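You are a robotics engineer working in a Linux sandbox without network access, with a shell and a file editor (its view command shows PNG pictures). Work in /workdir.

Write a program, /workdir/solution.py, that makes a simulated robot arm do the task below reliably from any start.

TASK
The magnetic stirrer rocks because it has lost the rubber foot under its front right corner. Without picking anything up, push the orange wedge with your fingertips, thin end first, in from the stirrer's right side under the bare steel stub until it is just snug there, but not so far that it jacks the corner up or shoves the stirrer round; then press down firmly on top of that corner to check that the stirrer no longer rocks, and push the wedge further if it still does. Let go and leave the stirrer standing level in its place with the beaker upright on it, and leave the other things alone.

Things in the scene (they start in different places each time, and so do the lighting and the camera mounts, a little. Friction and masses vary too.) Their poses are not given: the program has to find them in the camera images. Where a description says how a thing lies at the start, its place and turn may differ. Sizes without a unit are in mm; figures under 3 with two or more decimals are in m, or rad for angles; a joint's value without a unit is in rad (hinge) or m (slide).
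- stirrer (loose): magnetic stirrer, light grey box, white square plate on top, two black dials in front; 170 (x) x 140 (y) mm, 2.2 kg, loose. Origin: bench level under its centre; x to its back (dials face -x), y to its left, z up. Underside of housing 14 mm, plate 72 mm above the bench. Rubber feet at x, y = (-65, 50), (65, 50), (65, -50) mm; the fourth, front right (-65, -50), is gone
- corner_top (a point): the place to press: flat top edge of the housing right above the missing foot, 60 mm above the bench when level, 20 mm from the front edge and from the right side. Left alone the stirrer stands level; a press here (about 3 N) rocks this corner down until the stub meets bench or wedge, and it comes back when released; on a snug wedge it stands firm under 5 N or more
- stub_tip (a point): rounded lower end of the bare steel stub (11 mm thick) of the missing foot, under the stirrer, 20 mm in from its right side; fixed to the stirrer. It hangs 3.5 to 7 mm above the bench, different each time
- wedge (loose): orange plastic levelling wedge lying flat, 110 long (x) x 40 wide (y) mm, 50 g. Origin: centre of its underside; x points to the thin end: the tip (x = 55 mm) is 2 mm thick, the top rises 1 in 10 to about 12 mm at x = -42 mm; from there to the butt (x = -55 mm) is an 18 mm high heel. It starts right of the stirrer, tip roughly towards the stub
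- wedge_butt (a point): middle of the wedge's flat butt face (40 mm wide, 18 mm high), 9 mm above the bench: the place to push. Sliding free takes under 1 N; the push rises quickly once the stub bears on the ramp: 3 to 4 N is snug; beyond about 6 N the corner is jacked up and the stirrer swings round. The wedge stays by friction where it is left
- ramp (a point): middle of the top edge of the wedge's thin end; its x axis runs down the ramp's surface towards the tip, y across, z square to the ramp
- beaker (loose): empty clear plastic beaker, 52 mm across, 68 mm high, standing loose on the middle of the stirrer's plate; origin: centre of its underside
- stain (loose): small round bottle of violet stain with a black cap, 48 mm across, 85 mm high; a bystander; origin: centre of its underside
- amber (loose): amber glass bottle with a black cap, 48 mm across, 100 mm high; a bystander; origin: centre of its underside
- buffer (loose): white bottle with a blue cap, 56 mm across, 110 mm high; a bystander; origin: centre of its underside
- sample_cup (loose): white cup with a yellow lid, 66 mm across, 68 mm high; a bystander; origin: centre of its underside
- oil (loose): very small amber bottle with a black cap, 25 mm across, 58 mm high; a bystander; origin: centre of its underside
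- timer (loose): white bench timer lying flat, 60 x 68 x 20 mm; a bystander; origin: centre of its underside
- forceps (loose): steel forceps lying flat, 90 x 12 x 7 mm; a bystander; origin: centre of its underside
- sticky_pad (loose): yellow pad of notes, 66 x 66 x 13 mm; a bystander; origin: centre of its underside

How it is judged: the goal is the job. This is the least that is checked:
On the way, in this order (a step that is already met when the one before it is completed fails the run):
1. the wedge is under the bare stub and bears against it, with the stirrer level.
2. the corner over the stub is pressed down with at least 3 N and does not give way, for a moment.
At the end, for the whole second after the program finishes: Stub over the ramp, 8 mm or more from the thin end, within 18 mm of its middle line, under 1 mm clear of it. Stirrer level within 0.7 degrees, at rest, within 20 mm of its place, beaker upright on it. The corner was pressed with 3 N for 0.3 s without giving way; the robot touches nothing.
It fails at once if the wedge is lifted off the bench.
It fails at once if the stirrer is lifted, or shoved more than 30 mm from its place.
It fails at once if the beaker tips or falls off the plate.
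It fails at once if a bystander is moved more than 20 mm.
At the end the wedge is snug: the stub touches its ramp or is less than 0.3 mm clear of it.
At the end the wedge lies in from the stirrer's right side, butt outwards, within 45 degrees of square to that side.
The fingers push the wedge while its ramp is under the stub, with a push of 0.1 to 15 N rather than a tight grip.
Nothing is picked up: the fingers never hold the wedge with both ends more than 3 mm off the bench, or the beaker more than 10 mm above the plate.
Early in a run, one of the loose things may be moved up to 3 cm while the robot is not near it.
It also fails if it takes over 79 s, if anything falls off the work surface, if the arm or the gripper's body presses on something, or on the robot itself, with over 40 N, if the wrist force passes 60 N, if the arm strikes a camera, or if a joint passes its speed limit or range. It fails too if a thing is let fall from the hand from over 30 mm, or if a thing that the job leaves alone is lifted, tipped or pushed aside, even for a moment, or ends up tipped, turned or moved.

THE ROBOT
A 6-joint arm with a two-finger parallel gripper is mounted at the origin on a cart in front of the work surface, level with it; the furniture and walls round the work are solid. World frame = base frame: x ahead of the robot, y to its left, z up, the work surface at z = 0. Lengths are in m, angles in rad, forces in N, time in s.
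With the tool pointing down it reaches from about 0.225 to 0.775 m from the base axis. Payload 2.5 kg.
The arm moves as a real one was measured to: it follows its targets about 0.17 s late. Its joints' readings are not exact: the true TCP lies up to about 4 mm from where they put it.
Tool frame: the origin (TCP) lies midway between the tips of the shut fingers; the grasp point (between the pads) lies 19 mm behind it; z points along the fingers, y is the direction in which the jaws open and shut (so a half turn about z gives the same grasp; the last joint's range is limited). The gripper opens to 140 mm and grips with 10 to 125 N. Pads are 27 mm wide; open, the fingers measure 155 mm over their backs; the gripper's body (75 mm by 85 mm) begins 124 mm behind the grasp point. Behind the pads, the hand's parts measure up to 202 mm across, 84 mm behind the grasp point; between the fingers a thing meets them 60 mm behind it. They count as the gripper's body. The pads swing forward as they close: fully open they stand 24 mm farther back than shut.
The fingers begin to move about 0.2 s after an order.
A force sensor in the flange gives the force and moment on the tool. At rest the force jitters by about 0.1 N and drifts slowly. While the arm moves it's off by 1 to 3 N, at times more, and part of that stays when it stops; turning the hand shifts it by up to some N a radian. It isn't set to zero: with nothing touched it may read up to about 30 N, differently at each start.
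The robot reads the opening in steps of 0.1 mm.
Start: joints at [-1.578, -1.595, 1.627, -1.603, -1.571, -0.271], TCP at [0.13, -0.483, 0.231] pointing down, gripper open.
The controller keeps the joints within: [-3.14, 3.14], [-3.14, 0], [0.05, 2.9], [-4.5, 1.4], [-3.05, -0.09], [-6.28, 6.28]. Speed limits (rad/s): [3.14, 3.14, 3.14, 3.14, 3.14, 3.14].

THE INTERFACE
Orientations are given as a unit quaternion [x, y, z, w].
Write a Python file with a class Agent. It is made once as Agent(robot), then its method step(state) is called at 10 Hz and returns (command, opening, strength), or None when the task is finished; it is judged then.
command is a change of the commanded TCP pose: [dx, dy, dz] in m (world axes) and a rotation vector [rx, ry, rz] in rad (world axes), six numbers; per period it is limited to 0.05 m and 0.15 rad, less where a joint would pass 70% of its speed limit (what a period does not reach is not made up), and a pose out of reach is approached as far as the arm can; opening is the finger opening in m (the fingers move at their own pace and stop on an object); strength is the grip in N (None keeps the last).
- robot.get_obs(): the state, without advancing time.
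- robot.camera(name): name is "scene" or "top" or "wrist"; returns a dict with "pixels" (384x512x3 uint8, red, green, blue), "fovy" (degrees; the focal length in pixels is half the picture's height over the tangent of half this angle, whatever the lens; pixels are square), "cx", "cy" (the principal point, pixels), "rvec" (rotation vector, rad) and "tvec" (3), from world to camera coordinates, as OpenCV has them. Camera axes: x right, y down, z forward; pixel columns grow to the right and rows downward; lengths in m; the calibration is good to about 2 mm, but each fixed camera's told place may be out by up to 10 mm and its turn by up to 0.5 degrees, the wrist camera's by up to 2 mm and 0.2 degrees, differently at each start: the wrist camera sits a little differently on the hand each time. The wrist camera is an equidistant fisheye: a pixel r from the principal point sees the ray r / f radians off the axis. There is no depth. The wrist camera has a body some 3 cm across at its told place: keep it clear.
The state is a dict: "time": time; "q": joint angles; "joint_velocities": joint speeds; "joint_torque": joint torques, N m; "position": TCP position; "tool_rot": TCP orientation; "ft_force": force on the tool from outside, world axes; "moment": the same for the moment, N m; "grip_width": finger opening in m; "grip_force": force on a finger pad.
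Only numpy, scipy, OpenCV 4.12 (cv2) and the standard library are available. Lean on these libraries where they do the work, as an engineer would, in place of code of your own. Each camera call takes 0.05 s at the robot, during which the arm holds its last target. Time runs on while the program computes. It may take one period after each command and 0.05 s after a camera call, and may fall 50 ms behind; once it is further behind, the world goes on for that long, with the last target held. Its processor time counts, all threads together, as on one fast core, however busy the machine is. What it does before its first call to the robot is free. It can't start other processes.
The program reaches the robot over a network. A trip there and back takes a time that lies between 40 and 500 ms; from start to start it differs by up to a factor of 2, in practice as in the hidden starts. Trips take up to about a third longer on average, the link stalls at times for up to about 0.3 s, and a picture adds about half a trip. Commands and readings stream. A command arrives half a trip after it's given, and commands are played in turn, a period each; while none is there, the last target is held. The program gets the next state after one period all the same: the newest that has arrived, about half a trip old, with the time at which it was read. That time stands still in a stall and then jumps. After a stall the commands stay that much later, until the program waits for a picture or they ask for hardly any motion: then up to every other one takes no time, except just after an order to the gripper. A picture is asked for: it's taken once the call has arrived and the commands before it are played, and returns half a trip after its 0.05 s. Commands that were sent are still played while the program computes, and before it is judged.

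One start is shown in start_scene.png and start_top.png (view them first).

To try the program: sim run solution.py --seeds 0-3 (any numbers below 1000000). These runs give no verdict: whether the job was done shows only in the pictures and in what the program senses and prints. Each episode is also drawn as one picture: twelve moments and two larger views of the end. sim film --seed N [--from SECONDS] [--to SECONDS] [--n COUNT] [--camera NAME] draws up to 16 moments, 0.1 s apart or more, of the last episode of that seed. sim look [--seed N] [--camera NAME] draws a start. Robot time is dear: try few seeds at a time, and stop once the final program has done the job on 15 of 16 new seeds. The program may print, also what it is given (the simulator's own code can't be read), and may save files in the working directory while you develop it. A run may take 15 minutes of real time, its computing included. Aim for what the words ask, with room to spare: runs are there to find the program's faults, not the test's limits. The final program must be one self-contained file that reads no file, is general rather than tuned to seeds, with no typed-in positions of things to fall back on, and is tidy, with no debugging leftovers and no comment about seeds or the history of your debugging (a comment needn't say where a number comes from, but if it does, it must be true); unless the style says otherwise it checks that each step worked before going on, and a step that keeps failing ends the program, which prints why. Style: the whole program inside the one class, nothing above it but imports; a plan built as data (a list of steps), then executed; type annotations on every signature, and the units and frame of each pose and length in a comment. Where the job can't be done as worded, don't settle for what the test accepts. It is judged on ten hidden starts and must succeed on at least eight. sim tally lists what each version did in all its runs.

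View /workdir/start_scene.png

View /workdir/start_top.png

```bash
cd /workdir; ls -la; sim --help; sim run --help; sim look --help; sim film --help; nproc; python3 -V
```

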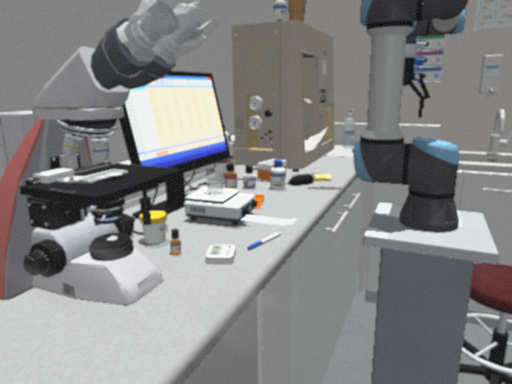

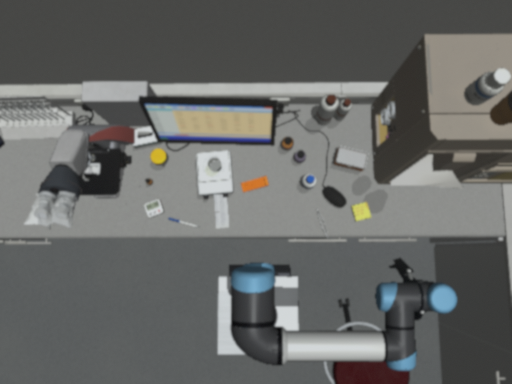

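```text
total 528
drwxr-xr-x  3 agent agent   4096 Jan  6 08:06 .
drwxr-xr-x 23 root  root    4096 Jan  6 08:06 ..
drwxr-xr-x  2 agent agent   4096 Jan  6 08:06 pics
-rw-r--r--  1 agent agent 327286 Jan  1  1970 start_scene.png
-rw-r--r--  1 agent agent 200703 Jan  1  1970 start_top.png
usage: sim [-h] {run,look,film,tally} ...

positional arguments:
  {run,look,film,tally}

options:
  -h, --help            show this help message and exit
usage: sim run [-h] [--seeds SEEDS] [--film] program

positional arguments:
  program

options:
  -h, --help     show this help message and exit
  --seeds SEEDS
  --film
usage: sim look [-h] [--seed SEED] [--camera CAMERA]

options:
  -h, --help       show this help message and exit
  --seed SEED
  --camera CAMERA
usage: sim film [-h] [--seed SEED] [--from START] [--to STOP] [--n N]
                [--camera CAMERA]

options:
  -h, --help       show this help message and exit
  --seed SEED
  --from START
  --to STOP
  --n N
  --camera CAMERA
4
Python 3.13.15
```

```bash
cd /workdir; for s in 1 2 3 4 5 6; do sim look --seed $s --camera top; done; sim look --seed 1 --camera wrist; sim look --seed 1; ls pics; sim tally
```

```text
picture: /workdir/pics/look_1.png
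picture: /workdir/pics/look_2.png
picture: /workdir/pics/look_3.png
picture: /workdir/pics/look_4.png
picture: /workdir/pics/look_5.png
picture: /workdir/pics/look_6.png
picture: /workdir/pics/look_7.png
picture: /workdir/pics/look_8.png
look_1.png
look_2.png
look_3.png
look_4.png
look_5.png
look_6.png
look_7.png
look_8.png
no runs yet
```

```bash
cd /workdir; python3 -c "
import cv2,numpy as np
ims=[cv2.imread(f'pics/look_{i}.png') for i in range(1,9)]
print([i.shape for i in ims])
c=[cv2.resize(i[90:260,120:400],None,fx=2.5,fy=2.5,interpolation=cv2.INTER_CUBIC) for i in ims[:6]]
cv2.imwrite('m.png',np.vstack([np.hstack(c[i:i+2]) for i in (0,2,4)]))
"
```

View /workdir/m.png

View /workdir/pics/look_7.png

```text
[(384, 512, 3), (384, 512, 3), (384, 512, 3), (384, 512, 3), (384, 512, 3), (384, 512, 3), (384, 512, 3), (384, 512, 3)]
```

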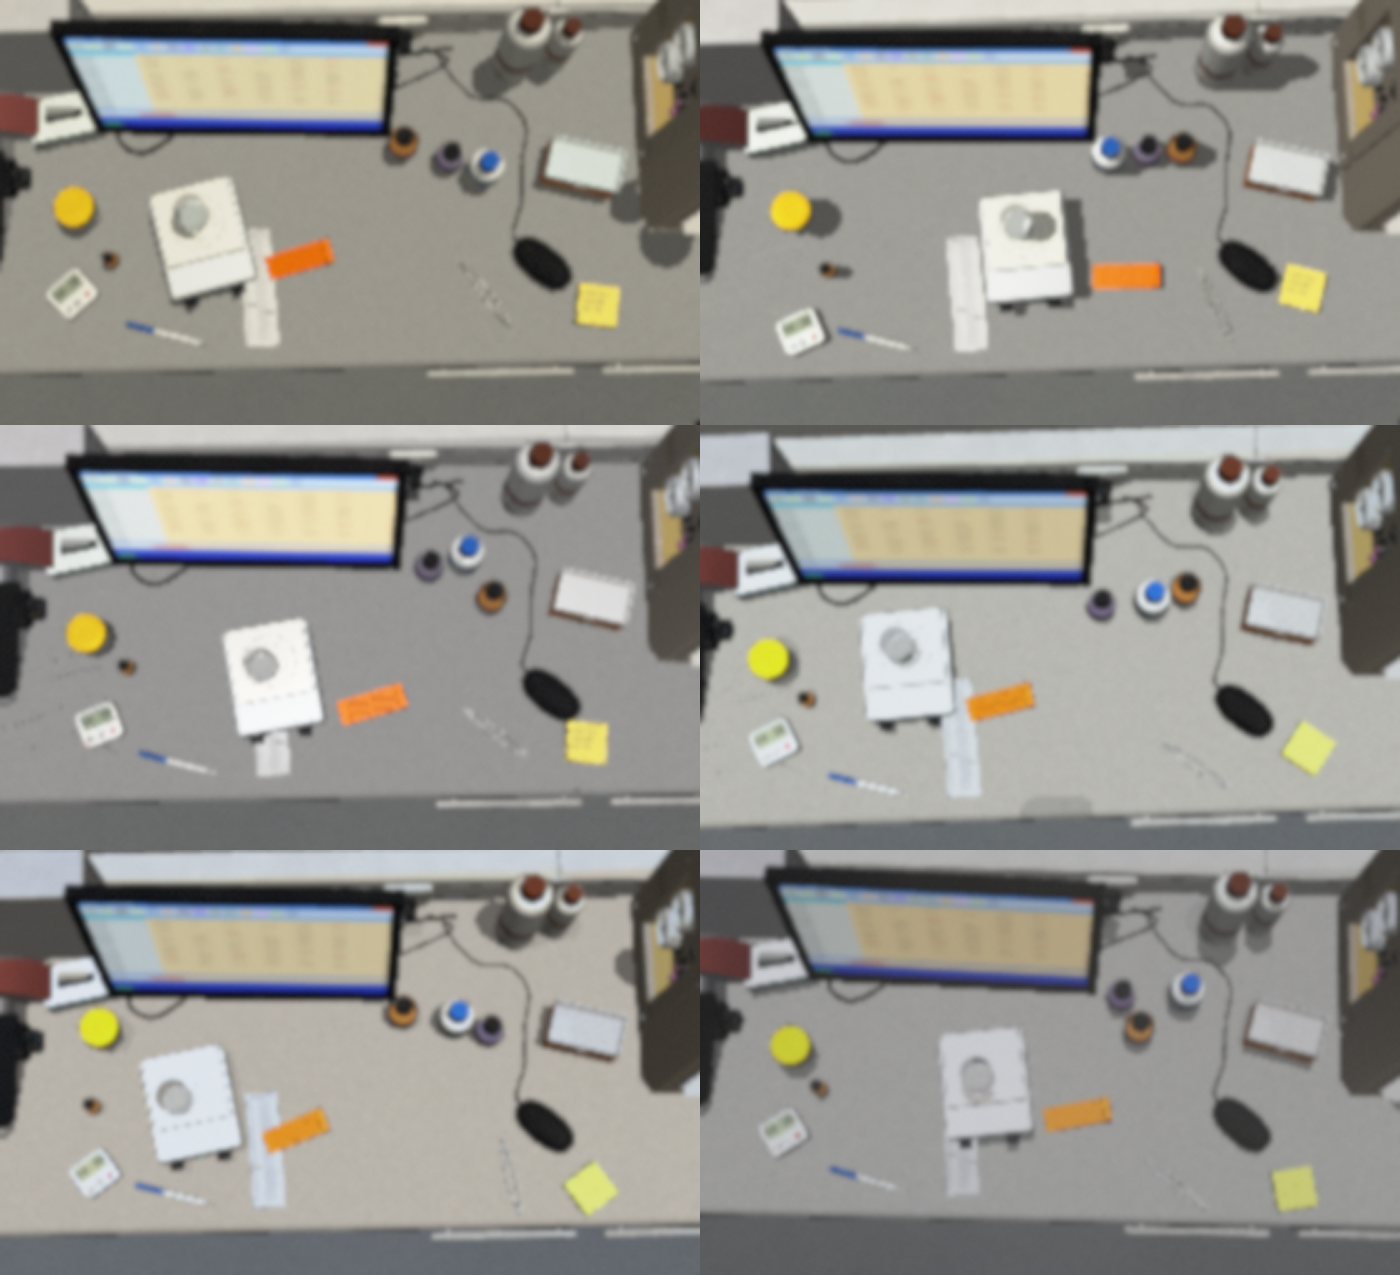

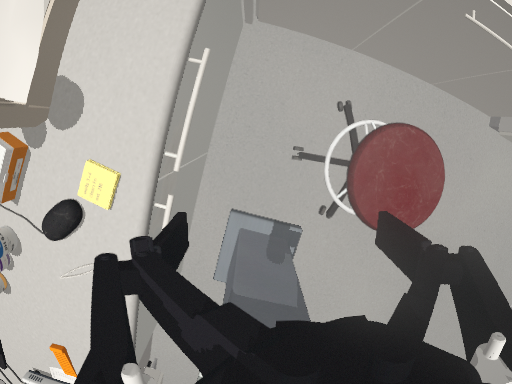

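```bash
cd /workdir; mkdir -p d; cat > p0.py <<'E'
import pickle,numpy as np
class Agent:
    def __init__(s,r): s.r=r
    def step(s,st):
        d={n:s.r.camera(n) for n in('top','scene','wrist')}
        pickle.dump((st,d),open('/workdir/d/p0.pkl','wb'))
        print(st)
        for n in d: print(n,{k:v for k,v in d[n].items() if k!='pixels'})
        return None
E
sim run p0.py --seeds 1; python3 -c "
import pickle,cv2,numpy as np
from scipy.spatial.transform import Rotation as R
st,d=pickle.load(open('d/p0.pkl','rb'))
np.set_printoptions(precision=4,suppress=True)
for n,c in d.items():
  r=R.from_rotvec(np.ravel(c['rvec'])).as_matrix(); p=-r.T@np.ravel(c['tvec']);print(n,p,r.T)
T=R.from_quat(st['tool_rot']).as_matrix();print(T,T.T@(p-st['position']),T.T@r.T)
"
```

```text
seed 1: ran (2.97 s)
  peaks (forces smoothed over 0.04 s; joint_speed as a share of its limit): {'wrist_N': 0.02, 'joint_speed': 0.0}
  printed:
    {'time': 0.0, 'q': array([-1.5783  , -1.5945  ,  1.6272  , -1.6035  , -1.5708  , -0.271296]), 'joint_velocities': array([ 3.53709357e-06,  2.88567094e-04, -5.90069739e-04, -2.28257788e-04,
            9.62541396e-04,  4.05509117e-04]), 'joint_torque': array([  0.04139166, -22.71507002, -23.68060825,  -2.67468339,
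             0.02783324,   0.0372616 ]), 'position': array([ 0.13038034, -0.48271049,  0.23119886]), 'tool_rot': array([ 7.93959559e-01, -6.07970575e-01, -3.60898416e-07,  2.57215283e-06]), 'ft_force': array([ 0.67448199, -5.78585158, -2.43194005]), 'moment': array([0.02310568, 0.00355036, 0.01849304]), 'grip_force': 0.0, 'grip_width': 0.14003000000000002}
    top {'fovy': 47.284126324585316, 'cx': 257.3129738692784, 'cy': 185.99137959661985, 'rvec': array([ 2.12891507, -2.17146968,  0.12700551]), 'tvec': array([0.03257876, 0.49836427, 1.72838847])}
    scene {'fovy': 53.414958949708726, 'cx': 253.71384005580845, 'cy': 185.67894239787125, 'rvec': array([ 0.50227964, -2.2305744 ,  1.72575611]), 'tvec': array([0.50534379, 0.1042347 , 1.0600027 ])}
    wrist {'fovy': 65.70646984690485, 'cx': 253.08355202249192, 'cy': 191.9014789097933, 'rvec': array([-0.40800141,  3.07085625,  0.32677671]), 'tvec': array([0.02474765, 0.46187863, 0.56429768])}
1 run
top [0.2735 0.0068 1.7782] [[-0.019  -0.9916  0.128 ]
 [-0.9998  0.0204  0.009 ]
 [-0.0115 -0.1278 -0.9917]]
scene [0.021  1.1196 0.3686] [[-0.9016 -0.1031  0.4202]
 [-0.4326  0.2276 -0.8724]
 [-0.0057 -0.9683 -0.2498]]
wrist [ 0.1721 -0.5441  0.4546] [[-0.9653 -0.2554 -0.0537]
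 [-0.261   0.9437  0.2033]
 [-0.0013  0.2103 -0.9776]]
[[ 0.2607 -0.9654 -0.    ]
 [-0.9654 -0.2607 -0.    ]
 [ 0.      0.     -1.    ]] [ 0.0702 -0.0243 -0.2234] [[ 0.0002 -0.9776 -0.2103]
 [ 1.      0.0005 -0.0012]
 [ 0.0013 -0.2103  0.9776]]
```

```bash
cd /workdir; cat > p1.py <<'E'
import pickle,time,numpy as np,cv2
from scipy.spatial.transform import Rotation as R
class Agent:
    def __init__(s,r):
        s.r=r; s.g=None; s.log=[]; s.pics=[]; s.op=0.014; s.tag=''
    def cam(s,n):
        c=s.r.camera(n); s.pics.append((n,c,s.r.get_obs())); return c
    def step(s,st):
        s.st=st
        if s.g is None:
            s.p=st['position'].copy(); s.R=R.from_quat(st['tool_rot']); s.g=s.run()
        c=next(s.g,None)
        s.log.append((s.tag,st,s.p.copy()))
        if c is None:
            pickle.dump((s.log,s.pics),open('/workdir/d/p1_%d.pkl'%int(abs(s.log[0][1]['ft_force'][0])*1e4),'wb')); return None
        return c,s.op,20
    def go(s,p,yaw,T,smooth=True):
        Rg=R.from_euler('z',yaw)*R.from_euler('x',np.pi)
        dp=p-s.p; dr=(Rg*s.R.inv()).as_rotvec()
        if dr[2]<-2: dr=dr*(1-2*np.pi/np.linalg.norm(dr))
        n=int(round(T*10)); u=np.linspace(0,1,n+1)
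        if smooth: u=u*u*(3-2*u)
        for d in np.diff(u):
            s.p=s.p+d*dp; s.R=R.from_rotvec(d*dr)*s.R
            yield np.r_[d*dp,d*dr]
    def wait(s,T):
        for i in range(int(T*10)): yield np.zeros(6)
    def run(s):
        c=s.cam('top')
        h=cv2.cvtColor(c['pixels'],cv2.COLOR_RGB2HSV)
        m=cv2.inRange(h,(5,140,130),(22,255,255))
        n,l,stt,ce=cv2.connectedComponentsWithStats(m)
        Rc=R.from_rotvec(c['rvec']).as_matrix(); o=-Rc.T@c['tvec']; f=192/np.tan(np.radians(c['fovy']/2))
        best=None
        for i in range(1,n):
            d=Rc.T@np.array([(ce[i,0]-c['cx'])/f,(ce[i,1]-c['cy'])/f,1]); w=o+d*(0.007-o[2])/d[2]
            if abs(w[1])<0.3 and 0.3<w[0]<0.65 and (best is None or stt[i,4]>best[0]): best=(stt[i,4],w)
        w=best[1]; print(best)
        yield from s.go(np.array([w[0],w[1]+0.06,0.2]),np.pi/2,3.5)
        yield from s.wait(1)
        s.cam('wrist'); s.cam('top'); s.cam('scene')
        yield from s.go(np.array([w[0],w[1]-0.02,0.1]),np.pi/2,1.5)
        yield from s.wait(1)
        s.cam('wrist')
        yield from s.go(np.array([w[0],w[1]-0.08,0.03]),np.pi/2,1.5)
        yield from s.wait(1)
        s.cam('wrist')
        s.tag='slow'
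        yield from s.go(s.p+[0,.02,0],np.pi/2,2,False)
        yield from s.go(s.p+[0,.01,0],np.pi/2,4,False)
        yield from s.wait(1)
        yield from s.go(s.p+[0,0,.005],np.pi/2,1,False)
        yield from s.go(s.p-[0,0,.003],np.pi/2,3,False)
        yield from s.wait(1)
E
sim run p1.py --seeds 1,6; ls d pics
```

```text
seed 1: ran (26.36 s)
  peaks (forces smoothed over 0.04 s; joint_speed as a share of its limit): {'wrist_N': 0.57, 'joint_speed': 0.29}
  printed:
    (np.int32(243), array([0.47424941, 0.09504201, 0.007     ]))
seed 6: ran (25.36 s)
  peaks (forces smoothed over 0.04 s; joint_speed as a share of its limit): {'wrist_N': 0.51, 'joint_speed': 0.22}
  printed:
    (np.int32(195), array([ 0.4804554 , -0.04869134,  0.007     ]))
seed 1 drawn, picture: /workdir/pics/film_3_1.png
seed 6 drawn, picture: /workdir/pics/film_3_6.png
2 run
d:
p0.pkl
p1_26928.pkl
p1_6744.pkl

pics:
film_3_1.png
film_3_6.png
look_1.png
look_2.png
look_3.png
look_4.png
look_5.png
look_6.png
look_7.png
look_8.png
```

```bash
cd /workdir; cat > v1.py <<'E'
import pickle,cv2,numpy as np,glob
rows=[]
for f in sorted(glob.glob('d/p1_*')):
    log,pics=pickle.load(open(f,'rb'))
    rows.append(np.hstack([c['pixels'][...,::-1] for n,c,s in pics if n=='wrist']))
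cv2.imwrite('m.png',np.vstack(rows))
cv2.imwrite('m2.png',cv2.resize(np.vstack([r[:250,100:400] for r in rows]),None,fx=3,fy=3,interpolation=cv2.INTER_CUBIC))
E
python3 v1.py; python3 -c "import matplotlib; print(matplotlib.__version__)"
```

View /workdir/m.png

View /workdir/m2.png

View /workdir/pics/film_3_1.png

```text
Traceback (most recent call last):
  File "<string>", line 1, in <module>
    import matplotlib; print(matplotlib.__version__)
    ^^^^^^^^^^^^^^^^^
ModuleNotFoundError: No module named 'matplotlib'
```

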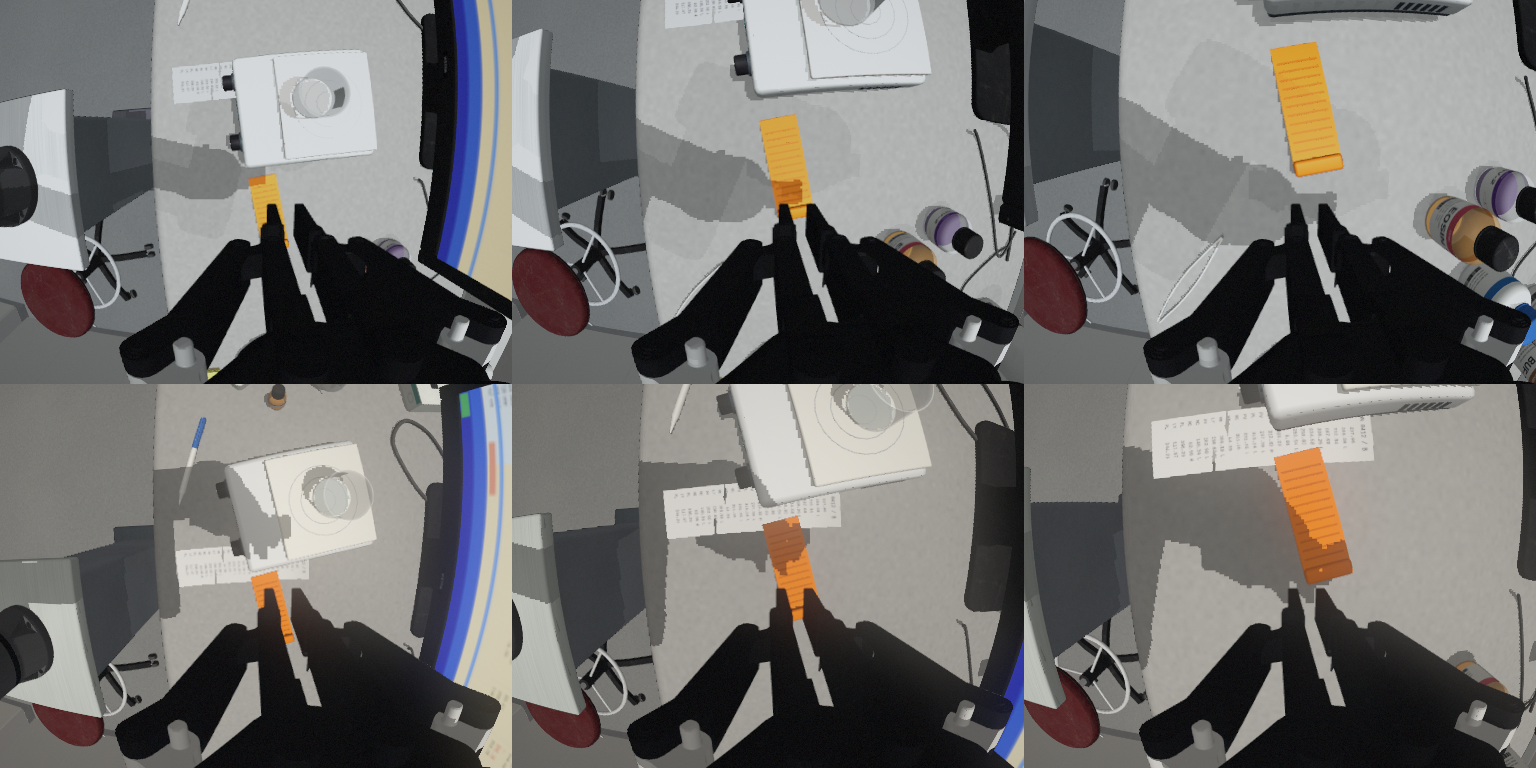

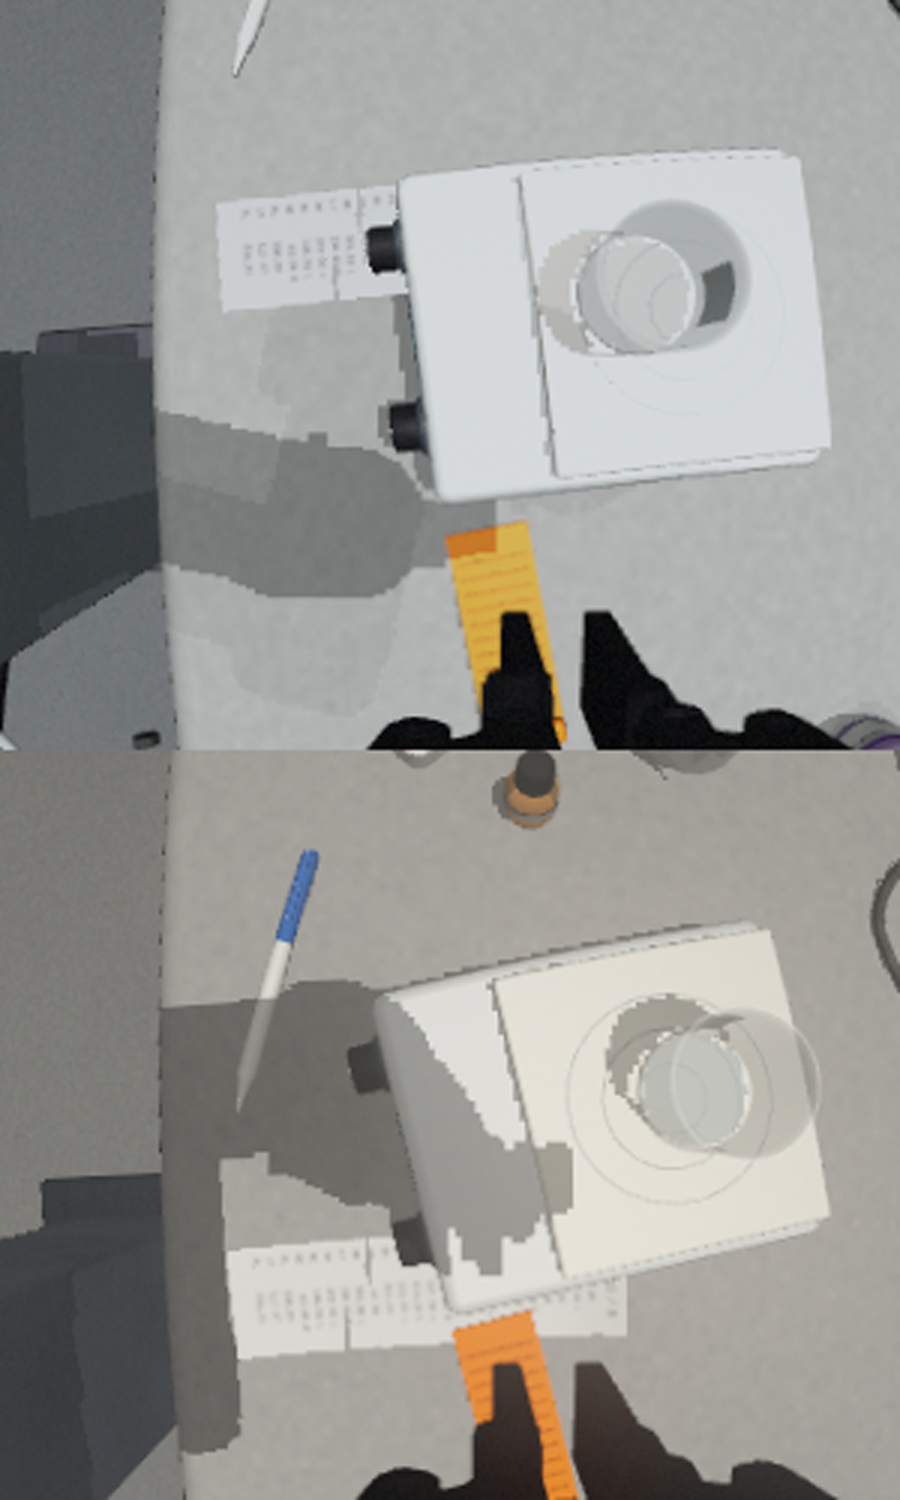

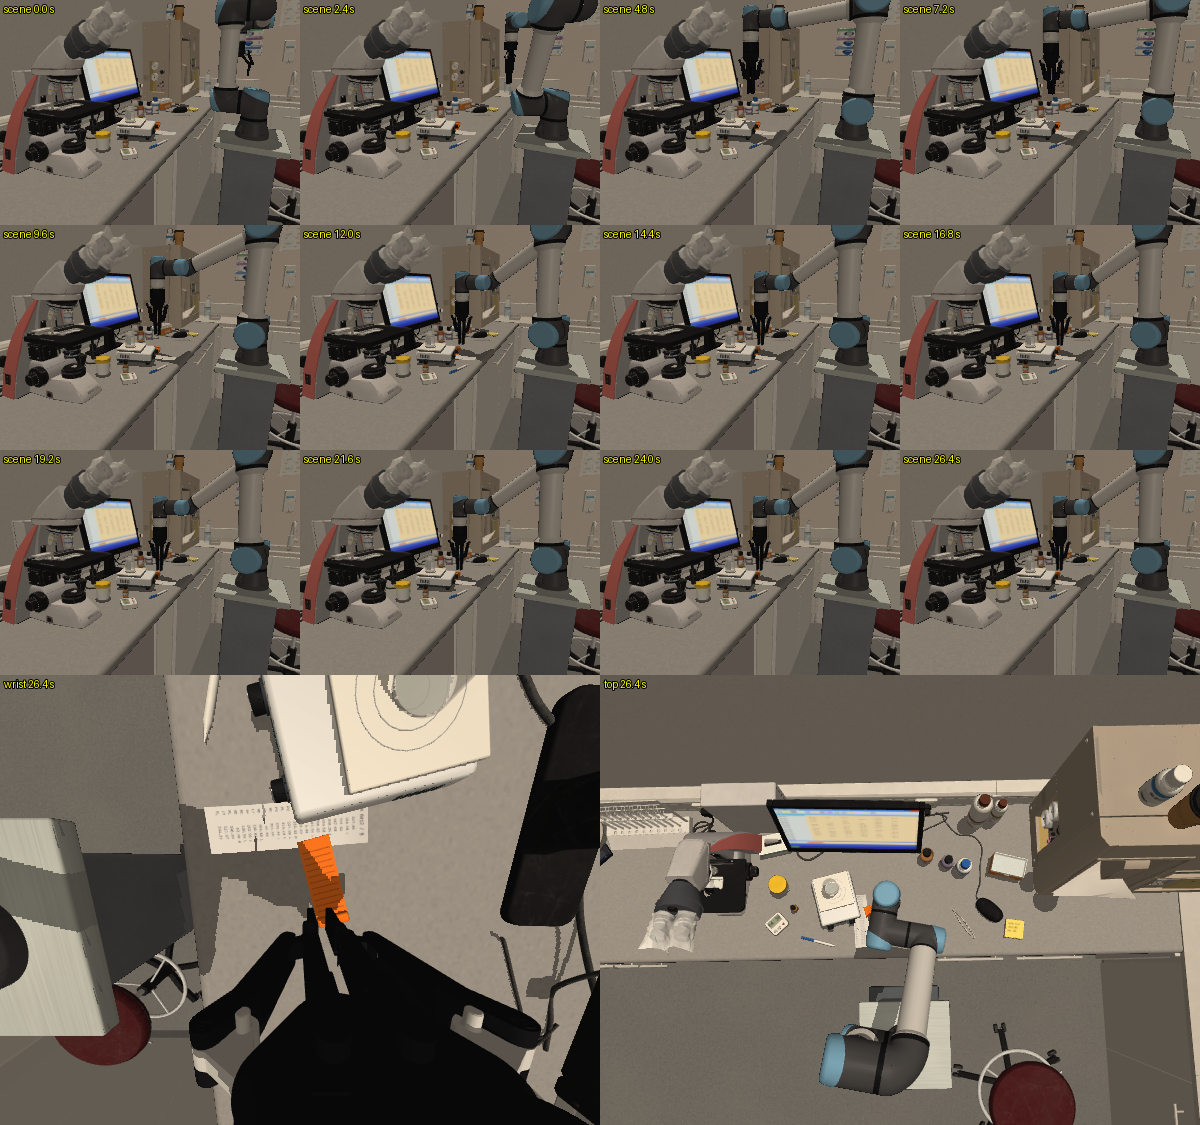

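```bash
cd /workdir; cat > v2.py <<'E'
import pickle,cv2,numpy as np,glob
np.set_printoptions(precision=2,suppress=True,linewidth=200,floatmode='fixed')
for f in sorted(glob.glob('d/p1_*')):
    log,pics=pickle.load(open(f,'rb'))
    print(f)
    for i,(t,s,p) in enumerate(log):
        if (t=='slow' and i%2==0) or i%6==0: print(i,t,'%.2f'%s['time'],p*1e3,(s['position']-p)*1e3,s['ft_force'],s['moment']*10,s['grip_width'])
E
python3 v2.py
```

```text
d/p1_26928.pkl
0  0.00 [ 131.22 -481.52  231.12] [-0.84 -1.19  0.07] [-2.69  7.68  0.81] [ 2.38  0.96 -2.09] 0.14003000000000002
6  0.87 [ 166.79 -431.33  227.95] [-32.34 -45.60   2.79] [-3.10  7.44  1.24] [ 1.97  1.62 -2.22] 0.10307000000000001
12  1.48 [ 239.39 -328.88  221.48] [-61.57 -87.39   5.59] [-4.64  7.59  1.29] [ 1.96  2.18 -2.82] 0.01397
18  2.08 [ 327.87 -204.02  213.60] [ -73.18 -104.60    6.68] [-7.53  6.85  0.61] [ 1.69  2.26 -3.40] 0.01397
24  2.67 [411.05 -86.63 206.19] [-67.63 -97.00   6.13] [-7.46  5.95  0.57] [ 1.39  2.24 -3.09] 0.01397
30  3.27 [467.78  -6.57 201.13] [-45.64 -65.35   4.21] [-7.86  2.15  0.94] [ 0.75  1.83 -2.00] 0.01397
36  3.87 [480.46  11.31 200.00] [ -8.68 -12.44   0.80] [-6.62  2.56 -0.48] [ 1.08  1.75 -1.08] 0.01397
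42  4.47 [480.46  11.31 200.00] [-0.02 -0.03  0.00] [-6.16  1.32  1.10] [ 0.40  1.68 -0.91] 0.01397
48  6.31 [480.46  -2.72 182.46] [ 0.01 13.97 17.51] [-6.52  1.42  0.54] [ 0.36  1.79 -1.06] 0.01397
54  6.90 [480.46 -47.95 125.93] [ 0.17 37.98 47.53] [-6.40  1.84  1.64] [ 0.60  1.44 -0.70] 0.01397
60  7.49 [480.46 -68.69 100.00] [ 0.10 14.91 18.62] [-5.74  1.68  0.84] [ 0.25  1.40 -0.69] 0.01397
66  8.10 [480.46 -68.69 100.00] [-0.01  0.06  0.06] [-6.56  2.69  1.61] [ 0.56  1.55 -0.76] 0.01397
72  9.10 [480.46 -74.93  92.72] [0.00 6.24 7.28] [-6.28  2.63  1.65] [ 0.59  1.62 -0.58] 0.01397
78  9.70 [ 480.46 -107.57   54.64] [ 0.03 27.77 32.36] [-5.99  2.75  0.94] [ 0.78  1.56 -0.59] 0.01397
84  10.30 [ 480.46 -128.69   30.00] [ 0.07 15.71 18.33] [-5.99  2.10  1.25] [ 0.48  1.40 -0.62] 0.01397
90  10.91 [ 480.46 -128.69   30.00] [-0.02  0.14  0.13] [-7.12  2.24  1.47] [ 0.43  1.61 -0.87] 0.01397
96 slow 11.91 [ 480.46 -126.69   30.00] [-0.00 -2.00 -0.00] [-6.71  2.32  1.33] [ 0.58  1.68 -0.78] 0.01397
98 slow 12.11 [ 480.46 -124.69   30.00] [ 0.00 -3.98  0.00] [-6.89  2.62  1.19] [ 0.42  1.67 -0.78] 0.01397
100 slow 12.31 [ 480.46 -122.69   30.00] [-0.00 -4.88 -0.00] [-6.80  2.09  1.70] [ 0.47  1.66 -0.88] 0.01397
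102 slow 12.52 [ 480.46 -120.69   30.00] [ 0.00 -4.90  0.00] [-6.25  1.57  1.64] [ 0.13  1.39 -0.92] 0.01397
104 slow 12.72 [ 480.46 -118.69   30.00] [-0.00 -4.90 -0.00] [-6.05  2.01  0.89] [ 0.27  1.53 -0.81] 0.01397
106 slow 12.91 [ 480.46 -116.69   30.00] [ 0.00 -4.99  0.00] [-6.20  1.99  0.51] [ 0.43  1.54 -0.73] 0.01397
108 slow 13.12 [ 480.46 -114.69   30.00] [ 0.00 -4.91  0.00] [-6.01  1.29  0.48] [ 0.46  1.96 -0.87] 0.01397
110 slow 13.31 [ 480.46 -112.69   30.00] [ 0.00 -4.99  0.00] [-5.89  1.07  0.75] [ 0.39  1.62 -0.99] 0.01397
112 slow 13.51 [ 480.46 -110.69   30.00] [ 0.00 -4.99  0.00] [-5.72  1.84  0.31] [ 0.35  1.36 -0.84] 0.01397
114 slow 13.71 [ 480.46 -108.69   30.00] [-0.00 -4.99 -0.00] [-6.27  1.24  0.51] [ 0.26  1.56 -1.05] 0.01397
116 slow 13.91 [ 480.46 -108.19   30.00] [ 0.00 -3.49  0.00] [-6.08  0.97  0.96] [ 0.25  1.61 -1.02] 0.01397
118 slow 14.11 [ 480.46 -107.69   30.00] [ 0.00 -2.00 -0.00] [-6.50  1.85  0.82] [ 0.56  1.73 -0.88] 0.01397
120 slow 14.32 [ 480.46 -107.19   30.00] [-0.00 -1.30 -0.00] [-6.18  1.95  0.63] [ 0.49  1.53 -0.70] 0.01397
122 slow 14.51 [ 480.46 -106.69   30.00] [-0.00 -1.25 -0.00] [-6.17  2.29  0.87] [ 0.57  1.44 -0.85] 0.01397
124 slow 14.72 [ 480.46 -106.19   30.00] [-0.00 -1.23 -0.00] [-6.00  2.00  0.74] [ 0.23  1.54 -0.78] 0.01397
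126 slow 14.91 [ 480.46 -105.69   30.00] [-0.00 -1.25 -0.00] [-6.29  2.17  1.16] [ 0.52  1.39 -0.86] 0.01397
128 slow 15.11 [ 480.46 -105.19   30.00] [ 0.00 -1.27  0.00] [-6.38  2.32  1.11] [ 0.43  1.61 -0.94] 0.01397
130 slow 15.31 [ 480.46 -104.69   30.00] [-0.00 -1.27 -0.00] [-5.84  1.39  1.42] [ 0.18  1.55 -0.70] 0.01397
132 slow 15.52 [ 480.46 -104.19   30.00] [ 0.00 -1.25 -0.00] [-5.88  1.73  1.50] [ 0.33  1.34 -0.89] 0.01397
134 slow 15.71 [ 480.46 -103.69   30.00] [ 0.00 -1.27  0.00] [-5.92  2.16  1.40] [ 0.63  1.47 -0.62] 0.01397
136 slow 15.91 [ 480.46 -103.19   30.00] [-0.00 -1.27  0.00] [-5.28  2.42  0.86] [ 0.57  1.39 -0.65] 0.01397
138 slow 16.12 [ 480.46 -102.69   30.00] [-0.00 -1.25 -0.00] [-5.77  1.88  1.28] [ 0.50  1.45 -0.70] 0.01397
140 slow 16.31 [ 480.46 -102.19   30.00] [-0.00 -1.27 -0.00] [-6.25  1.99  1.16] [ 0.44  1.55 -0.68] 0.01397
142 slow 16.51 [ 480.46 -101.69   30.00] [-0.00 -1.27  0.00] [-5.94  1.75  1.11] [ 0.53  1.61 -0.93] 0.01397
144 slow 16.71 [ 480.46 -101.19   30.00] [ 0.00 -1.27 -0.00] [-5.31  1.36  1.09] [ 0.28  1.28 -0.73] 0.01397
146 slow 16.91 [ 480.46 -100.69   30.00] [-0.00 -1.27  0.00] [-5.46  1.81  0.68] [ 0.32  1.63 -0.93] 0.01397
148 slow 17.05 [ 480.46 -100.19   30.00] [-0.00 -1.42  0.00] [-5.82  1.70  1.01] [ 0.49  1.48 -0.92] 0.01397
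150 slow 17.31 [480.46 -99.69  30.00] [-0.01 -1.27 -0.00] [-5.99  2.00  1.00] [ 0.52  1.52 -0.88] 0.01397
152 slow 17.51 [480.46 -99.19  30.00] [-0.00 -1.41 -0.00] [-5.69  2.01  0.55] [ 0.56  1.38 -0.91] 0.01397
154 slow 17.71 [480.46 -98.69  30.00] [-0.00 -1.45 -0.00] [-5.96  2.19  0.27] [ 0.43  1.73 -0.69] 0.01397
156 slow 17.91 [480.46 -98.69  30.00] [-0.00 -0.96 -0.00] [-6.38  2.13  0.60] [ 0.66  1.53 -0.69] 0.01397
158 slow 18.11 [480.46 -98.69  30.00] [-0.00 -0.46  0.00] [-6.18  1.68  0.19] [ 0.55  1.98 -0.84] 0.01397
160 slow 18.31 [480.46 -98.69  30.00] [-0.00 -0.07  0.00] [-6.16  2.20  1.21] [ 0.55  1.58 -0.73] 0.01397
162 slow 18.51 [480.46 -98.69  30.00] [-0.01 -0.01 -0.00] [-6.45  1.99  0.77] [ 0.55  1.71 -0.85] 0.01397
164 slow 18.71 [480.46 -98.69  30.00] [-0.00 -0.00 -0.00] [-5.94  2.09  1.26] [ 0.38  1.82 -0.80] 0.01397
166 slow 18.92 [480.46 -98.69  31.00] [-0.00 -0.00 -1.00] [-6.41  1.93  1.14] [ 0.50  1.56 -0.81] 0.01397
168 slow 19.11 [480.46 -98.69  32.00] [-0.00 -0.00 -2.00] [-6.11  2.04  1.03] [ 0.60  1.65 -0.73] 0.01397
170 slow 19.31 [480.46 -98.69  33.00] [-0.02  0.01 -2.78] [-6.09  2.21  0.75] [ 0.53  1.57 -0.74] 0.01397
172 slow 19.51 [480.46 -98.69  34.00] [-0.00 -0.00 -2.90] [-6.36  2.26  0.86] [ 0.31  1.67 -0.83] 0.01397
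174 slow 19.71 [480.46 -98.69  35.00] [-0.01 -0.00 -2.91] [-5.87  1.90  0.78] [ 0.44  1.49 -0.87] 0.01397
176 slow 19.92 [480.46 -98.69  34.80] [-0.00 -0.00 -1.67] [-5.95  2.06  1.19] [ 0.64  1.52 -0.74] 0.01397
178 slow 20.11 [480.46 -98.69  34.60] [-0.00 -0.00 -0.51] [-6.01  2.84  0.77] [ 0.66  1.64 -0.55] 0.01397
180 slow 20.15 [480.46 -98.69  34.40] [-0.01 -0.00 -0.11] [-5.91  3.21  1.25] [ 0.71  1.55 -0.70] 0.01397
182 slow 20.51 [480.46 -98.69  34.20] [-0.00 -0.00  0.56] [-6.33  2.58  0.99] [ 0.52  1.52 -0.67] 0.01397
184 slow 20.72 [480.46 -98.69  34.00] [-0.01 -0.00  0.50] [-6.33  1.94  1.04] [ 0.52  1.51 -0.74] 0.01397
186 slow 20.91 [480.46 -98.69  33.80] [-0.01 -0.00  0.51] [-6.52  2.25  0.99] [ 0.60  1.63 -0.72] 0.01397
188 slow 21.11 [480.46 -98.69  33.60] [-0.01 -0.00  0.50] [-6.07  1.93  0.99] [ 0.55  1.59 -0.75] 0.01397
190 slow 21.32 [480.46 -98.69  33.40] [-0.00 -0.00  0.50] [-5.79  1.99  0.97] [ 0.38  1.56 -0.73] 0.01397
192 slow 21.51 [480.46 -98.69  33.20] [-0.00 -0.00  0.51] [-5.87  2.28  1.20] [ 0.31  1.60 -0.89] 0.01397
194 slow 21.71 [480.46 -98.69  33.00] [-0.01 -0.00  0.50] [-5.93  2.20  1.21] [ 0.50  1.45 -0.85] 0.01397
196 slow 21.91 [480.46 -98.69  32.80] [-0.00 -0.00  0.51] [-6.06  2.16  1.23] [ 0.40  1.35 -0.72] 0.01397
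198 slow 22.11 [480.46 -98.69  32.60] [-0.01 -0.00  0.50] [-6.37  2.58  0.82] [ 0.59  1.39 -0.65] 0.01397
200 slow 22.31 [480.46 -98.69  32.40] [-0.00 -0.00  0.51] [-6.38  2.73  1.37] [ 0.48  1.54 -0.72] 0.01397
202 slow 22.50 [480.46 -98.69  32.20] [-0.00  0.00  0.51] [-6.49  2.28  0.92] [ 0.24  1.61 -0.56] 0.01397
204 slow 22.71 [480.46 -98.69  32.00] [-0.01 -0.00  0.50] [-6.28  2.69  1.11] [ 0.67  1.75 -0.73] 0.01397
206 slow 22.91 [480.46 -98.69  32.00] [-0.01 -0.00  0.30] [-6.48  2.45  0.82] [ 0.59  1.73 -0.69] 0.01397
208 slow 23.10 [480.46 -98.69  32.00] [-0.01  0.00  0.11] [-6.29  2.30  1.46] [ 0.66  1.79 -0.62] 0.01397
210 slow 23.31 [480.46 -98.69  32.00] [-0.00 -0.00  0.01] [-6.78  2.25  0.94] [ 0.45  1.64 -1.02] 0.01397
212 slow 23.51 [480.46 -98.69  32.00] [-0.00 -0.00 -0.00] [-6.55  2.04  1.45] [ 0.44  1.53 -0.87] 0.01397
214 slow 23.70 [480.46 -98.69  32.00] [-0.00 -0.00 -0.00] [-6.43  2.32  0.95] [ 0.42  1.76 -0.83] 0.01397
d/p1_6744.pkl
0  0.00 [ 131.21 -481.18  231.12] [-0.83 -1.53  0.07] [ 0.67 -5.79 -2.43] [0.23 0.04 0.18] 0.14003000000000002
6  0.99 [ 166.14 -416.38  227.95] [-34.28 -63.55   3.07] [ 0.46 -5.96 -2.89] [-0.71  0.31  0.02] 0.12804000000000001
12  1.59 [ 237.46 -284.12  221.48] [ -70.35 -131.14    6.57] [ 0.55 -3.87 -3.37] [-0.06  0.29  0.02] 0.01397
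18  2.19 [ 324.37 -122.94  213.60] [ -86.59 -162.79    8.16] [ 3.45 -1.53 -3.20] [ 0.01  0.46 -0.19] 0.01397
24  2.79 [406.08  28.61 206.19] [ -82.77 -156.63    7.69] [ 1.11 -0.29 -1.29] [ 0.15  0.33 -0.02] 0.01397
30  3.39 [461.80 131.96 201.13] [ -57.28 -108.39    5.54] [-0.29 -0.17 -2.57] [0.20 0.34 0.26] 0.01397
36  3.98 [474.25 155.04 200.00] [-14.39 -27.26   1.43] [-3.06  1.37 -2.73] [0.07 0.26 0.52] 0.01397
42  4.58 [474.25 155.04 200.00] [-0.07 -0.12 -0.01] [-3.04  0.32 -2.62] [-0.39  0.39  0.53] 0.01397
48  6.87 [474.25 141.01 182.46] [ 0.00 14.03 17.54] [-3.30  0.21 -2.81] [-0.43  0.37  0.46] 0.01397
54  7.47 [474.25  95.78 125.93] [ 0.14 45.02 56.31] [-2.80  1.29 -1.19] [-0.08  0.27  0.48] 0.01397
60  8.07 [474.25  75.04 100.00] [ 0.16 22.12 27.63] [-3.59  2.44 -2.07] [-0.14  0.36  0.58] 0.01397
66  8.66 [474.25  75.04 100.00] [-0.03  0.25  0.30] [-3.13  1.06 -2.16] [-0.24  0.34  0.51] 0.01397
72  9.83 [474.25  68.80  92.72] [0.00 6.24 7.28] [-2.87  1.31 -1.90] [-0.17  0.15  0.60] 0.01397
78  10.43 [474.25  36.16  54.64] [ 0.07 32.06 37.42] [-2.42  1.48 -0.93] [0.03 0.35 0.40] 0.01397
84  11.03 [474.25  15.04  30.00] [ 0.10 21.16 24.67] [-2.74  1.23 -1.71] [-0.14  0.30  0.39] 0.01397
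90  11.63 [474.25  15.04  30.00] [-0.04  0.46  0.51] [-2.65  1.02 -2.23] [-0.23  0.32  0.36] 0.01397
96 slow 12.81 [474.25  17.04  30.00] [ 0.00 -2.00  0.00] [-2.57  0.96 -2.37] [-0.23  0.33  0.46] 0.01397
98 slow 13.01 [474.25  19.04  30.00] [ 0.00 -4.00  0.00] [-2.80  0.62 -2.50] [-0.18  0.26  0.49] 0.01397
100 slow 13.20 [474.25  21.04  30.00] [ 0.00 -5.63  0.00] [-2.97  0.26 -2.12] [-0.31  0.40  0.45] 0.01397
102 slow 13.40 [474.25  23.04  30.00] [-0.00 -6.05 -0.00] [-2.45  0.33 -1.92] [-0.29  0.22  0.36] 0.01397
104 slow 13.60 [474.25  25.04  30.00] [-0.00 -6.15 -0.00] [-2.31  0.48 -2.12] [-0.35  0.26  0.37] 0.01397
106 slow 13.80 [474.25  27.04  30.00] [-0.00 -6.16 -0.00] [-2.09  0.67 -2.80] [-0.40  0.31  0.23] 0.01397
108 slow 14.00 [474.25  29.04  30.00] [ 0.00 -6.16  0.00] [-2.35  0.72 -2.65] [-0.28  0.47  0.40] 0.01397
110 slow 14.21 [474.25  31.04  30.00] [-0.00 -6.08 -0.00] [-2.41  0.79 -2.21] [-0.27  0.21  0.39] 0.01397
112 slow 14.40 [474.25  33.04  30.00] [ 0.00 -6.16 -0.00] [-3.03  0.60 -2.40] [-0.25  0.31  0.35] 0.01397
114 slow 14.60 [474.25  35.04  30.00] [ 0.00 -6.16  0.00] [-2.48  0.87 -2.85] [-0.38  0.39  0.55] 0.01397
116 slow 14.81 [474.25  35.54  30.00] [ 0.00 -4.58 -0.00] [-2.47  0.33 -2.82] [-0.25  0.39  0.39] 0.01397
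118 slow 15.00 [474.25  36.04  30.00] [ 0.00 -3.16 -0.00] [-2.52  0.09 -2.38] [-0.27  0.27  0.38] 0.01397
120 slow 15.21 [474.25  36.54  30.00] [-0.00 -1.80 -0.00] [-3.02 -0.20 -2.59] [-0.19  0.42  0.36] 0.01397
122 slow 15.40 [474.25  37.04  30.00] [ 0.00 -1.57 -0.00] [-2.42  0.28 -2.68] [-0.36  0.43  0.47] 0.01397
124 slow 15.60 [474.25  37.54  30.00] [-0.00 -1.54 -0.00] [-2.80 -0.23 -2.81] [-0.41  0.40  0.52] 0.01397
126 slow 15.80 [474.25  38.04  30.00] [ 0.01 -1.54  0.00] [-2.75  0.16 -3.09] [-0.45  0.42  0.54] 0.01397
128 slow 16.00 [474.25  38.54  30.00] [ 0.00 -1.54 -0.00] [-3.33 -0.10 -2.90] [-0.21  0.20  0.48] 0.01397
130 slow 16.21 [474.25  39.04  30.00] [-0.00 -1.52 -0.00] [-3.43 -0.27 -2.72] [-0.36  0.34  0.50] 0.01397
132 slow 16.40 [474.25  39.54  30.00] [-0.01 -1.54 -0.00] [-3.07 -0.24 -2.64] [-0.44  0.33  0.50] 0.01397
134 slow 16.60 [474.25  40.04  30.00] [ 0.00 -1.54 -0.00] [-3.29  0.20 -2.54] [-0.25  0.40  0.61] 0.01397
136 slow 16.79 [474.25  40.54  30.00] [-0.00 -1.56 -0.00] [-3.50  0.22 -2.20] [-0.32  0.18  0.40] 0.01397
138 slow 17.00 [474.25  41.04  30.00] [-0.01 -1.54 -0.00] [-3.37  0.31 -1.97] [-0.31  0.34  0.65] 0.01397
140 slow 17.19 [474.25  41.54  30.00] [-0.00 -1.56 -0.00] [-3.34  0.72 -2.51] [-0.12  0.37  0.64] 0.01397
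142 slow 17.40 [474.25  42.04  30.00] [-0.00 -1.54 -0.00] [-3.09  0.26 -2.17] [-0.29  0.38  0.45] 0.01397
144 slow 17.61 [474.25  42.54  30.00] [-0.00 -1.52  0.00] [-3.39  0.60 -2.22] [-0.30  0.36  0.63] 0.01397
146 slow 17.80 [474.25  43.04  30.00] [ 0.00 -1.54  0.00] [-3.43  0.81 -2.41] [-0.36  0.43  0.59] 0.01397
148 slow 17.98 [474.25  43.54  30.00] [-0.00 -1.58  0.00] [-3.13  0.81 -2.43] [-0.26  0.34  0.69] 0.01397
150 slow 18.20 [474.25  44.04  30.00] [-0.01 -1.54 -0.00] [-2.81  0.48 -1.98] [-0.22  0.29  0.44] 0.01397
152 slow 18.40 [474.25  44.54  30.00] [-0.00 -1.54  0.00] [-2.54  0.24 -2.28] [-0.08  0.39  0.46] 0.01397
154 slow 18.59 [474.25  45.04  30.00] [-0.00 -1.56 -0.00] [-3.12  0.44 -2.24] [-0.25  0.30  0.48] 0.01397
156 slow 18.79 [474.25  45.04  30.00] [-0.00 -1.06  0.00] [-2.91 -0.00 -2.43] [-0.34  0.35  0.54] 0.01397
158 slow 19.00 [474.25  45.04  30.00] [-0.00 -0.54  0.00] [-2.60 -0.17 -2.37] [-0.17  0.22  0.63] 0.01397
160 slow 19.20 [474.25  45.04  30.00] [-0.00 -0.11  0.00] [-2.75 -0.30 -2.07] [-0.12  0.18  0.37] 0.01397
162 slow 19.40 [474.25  45.04  30.00] [-0.00 -0.01  0.00] [-2.37 -0.27 -2.35] [-0.33  0.31  0.34] 0.01397
164 slow 19.60 [474.25  45.04  30.00] [-0.00  0.00  0.00] [-2.46 -0.33 -2.06] [-0.38  0.26  0.44] 0.01397
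166 slow 19.80 [474.25  45.04  31.00] [-0.00  0.00 -1.00] [-2.46 -0.58 -2.04] [-0.32  0.31  0.24] 0.01397
168 slow 20.00 [474.25  45.04  32.00] [-0.00  0.00 -2.00] [-2.54 -0.01 -2.39] [-0.35  0.34  0.48] 0.01397
170 slow 20.20 [474.25  45.04  33.00] [-0.01  0.00 -2.87] [-2.64 -0.12 -1.84] [-0.23  0.34  0.45] 0.01397
172 slow 20.40 [474.25  45.04  34.00] [-0.00  0.00 -3.06] [-2.83 -0.32 -2.89] [-0.29  0.33  0.57] 0.01397
174 slow 20.60 [474.25  45.04  35.00] [-0.01  0.00 -3.08] [-2.76  0.16 -2.69] [-0.35  0.35  0.49] 0.01397
176 slow 20.80 [474.25  45.04  34.80] [-0.00  0.00 -1.88] [-2.56 -0.54 -2.48] [-0.35  0.31  0.36] 0.01397
178 slow 21.00 [474.25  45.04  34.60] [-0.00  0.00 -0.68] [-2.60  0.08 -2.51] [-0.23  0.30  0.48] 0.01397
180 slow 21.20 [474.25  45.04  34.40] [ 0.02 -0.00  0.38] [-2.11  0.14 -2.82] [-0.40  0.24  0.50] 0.01397
182 slow 21.40 [474.25  45.04  34.20] [ 0.00 -0.00  0.60] [-2.18  0.29 -3.02] [-0.34  0.27  0.46] 0.01397
184 slow 21.60 [474.25  45.04  34.00] [-0.00  0.00  0.61] [-2.48 -0.06 -2.89] [-0.39  0.33  0.24] 0.01397
186 slow 21.80 [474.25  45.04  33.80] [-0.00  0.00  0.61] [-2.37  0.18 -2.36] [-0.25  0.19  0.37] 0.01397
188 slow 22.00 [474.25  45.04  33.60] [-0.00  0.00  0.62] [-2.37  0.03 -2.39] [-0.23  0.39  0.34] 0.01397
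190 slow 22.20 [474.25  45.04  33.40] [-0.00  0.00  0.61] [-2.50 -0.02 -2.14] [-0.42  0.29  0.64] 0.01397
192 slow 22.40 [474.25  45.04  33.20] [-0.00  0.00  0.62] [-2.77  0.49 -2.44] [-0.24  0.29  0.42] 0.01397
194 slow 22.60 [474.25  45.04  33.00] [-0.00  0.00  0.62] [-2.69  0.65 -2.07] [-0.22  0.34  0.39] 0.01397
196 slow 22.81 [474.25  45.04  32.80] [-0.00  0.00  0.61] [-2.19  0.64 -2.18] [-0.21  0.18  0.49] 0.01397
198 slow 23.00 [474.25  45.04  32.60] [-0.00  0.00  0.62] [-2.69  0.46 -2.03] [-0.18  0.29  0.62] 0.01397
200 slow 23.19 [474.25  45.04  32.40] [-0.00  0.00  0.62] [-2.51  0.80 -2.01] [-0.17  0.29  0.39] 0.01397
202 slow 23.40 [474.25  45.04  32.20] [-0.00  0.00  0.62] [-2.28  0.55 -2.10] [-0.27  0.29  0.44] 0.01397
204 slow 23.60 [474.25  45.04  32.00] [-0.00  0.00  0.61] [-2.35  0.79 -1.89] [-0.14  0.26  0.46] 0.01397
206 slow 23.80 [474.25  45.04  32.00] [-0.00  0.00  0.42] [-2.33  0.89 -1.94] [-0.15  0.36  0.43] 0.01397
208 slow 24.00 [474.25  45.04  32.00] [-0.00  0.00  0.22] [-2.25  1.33 -1.88] [-0.31  0.30  0.35] 0.01397
210 slow 24.20 [474.25  45.04  32.00] [-0.01  0.00  0.04] [-2.39  0.87 -1.85] [-0.26  0.39  0.47] 0.01397
212 slow 24.38 [474.25  45.04  32.00] [-0.01  0.00  0.00] [-2.45  0.99 -2.40] [-0.32  0.20  0.53] 0.01397
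214 slow 24.59 [474.25  45.04  32.00] [-0.00  0.00  0.00] [-2.37  0.62 -2.48] [-0.33  0.33  0.38] 0.01397
```

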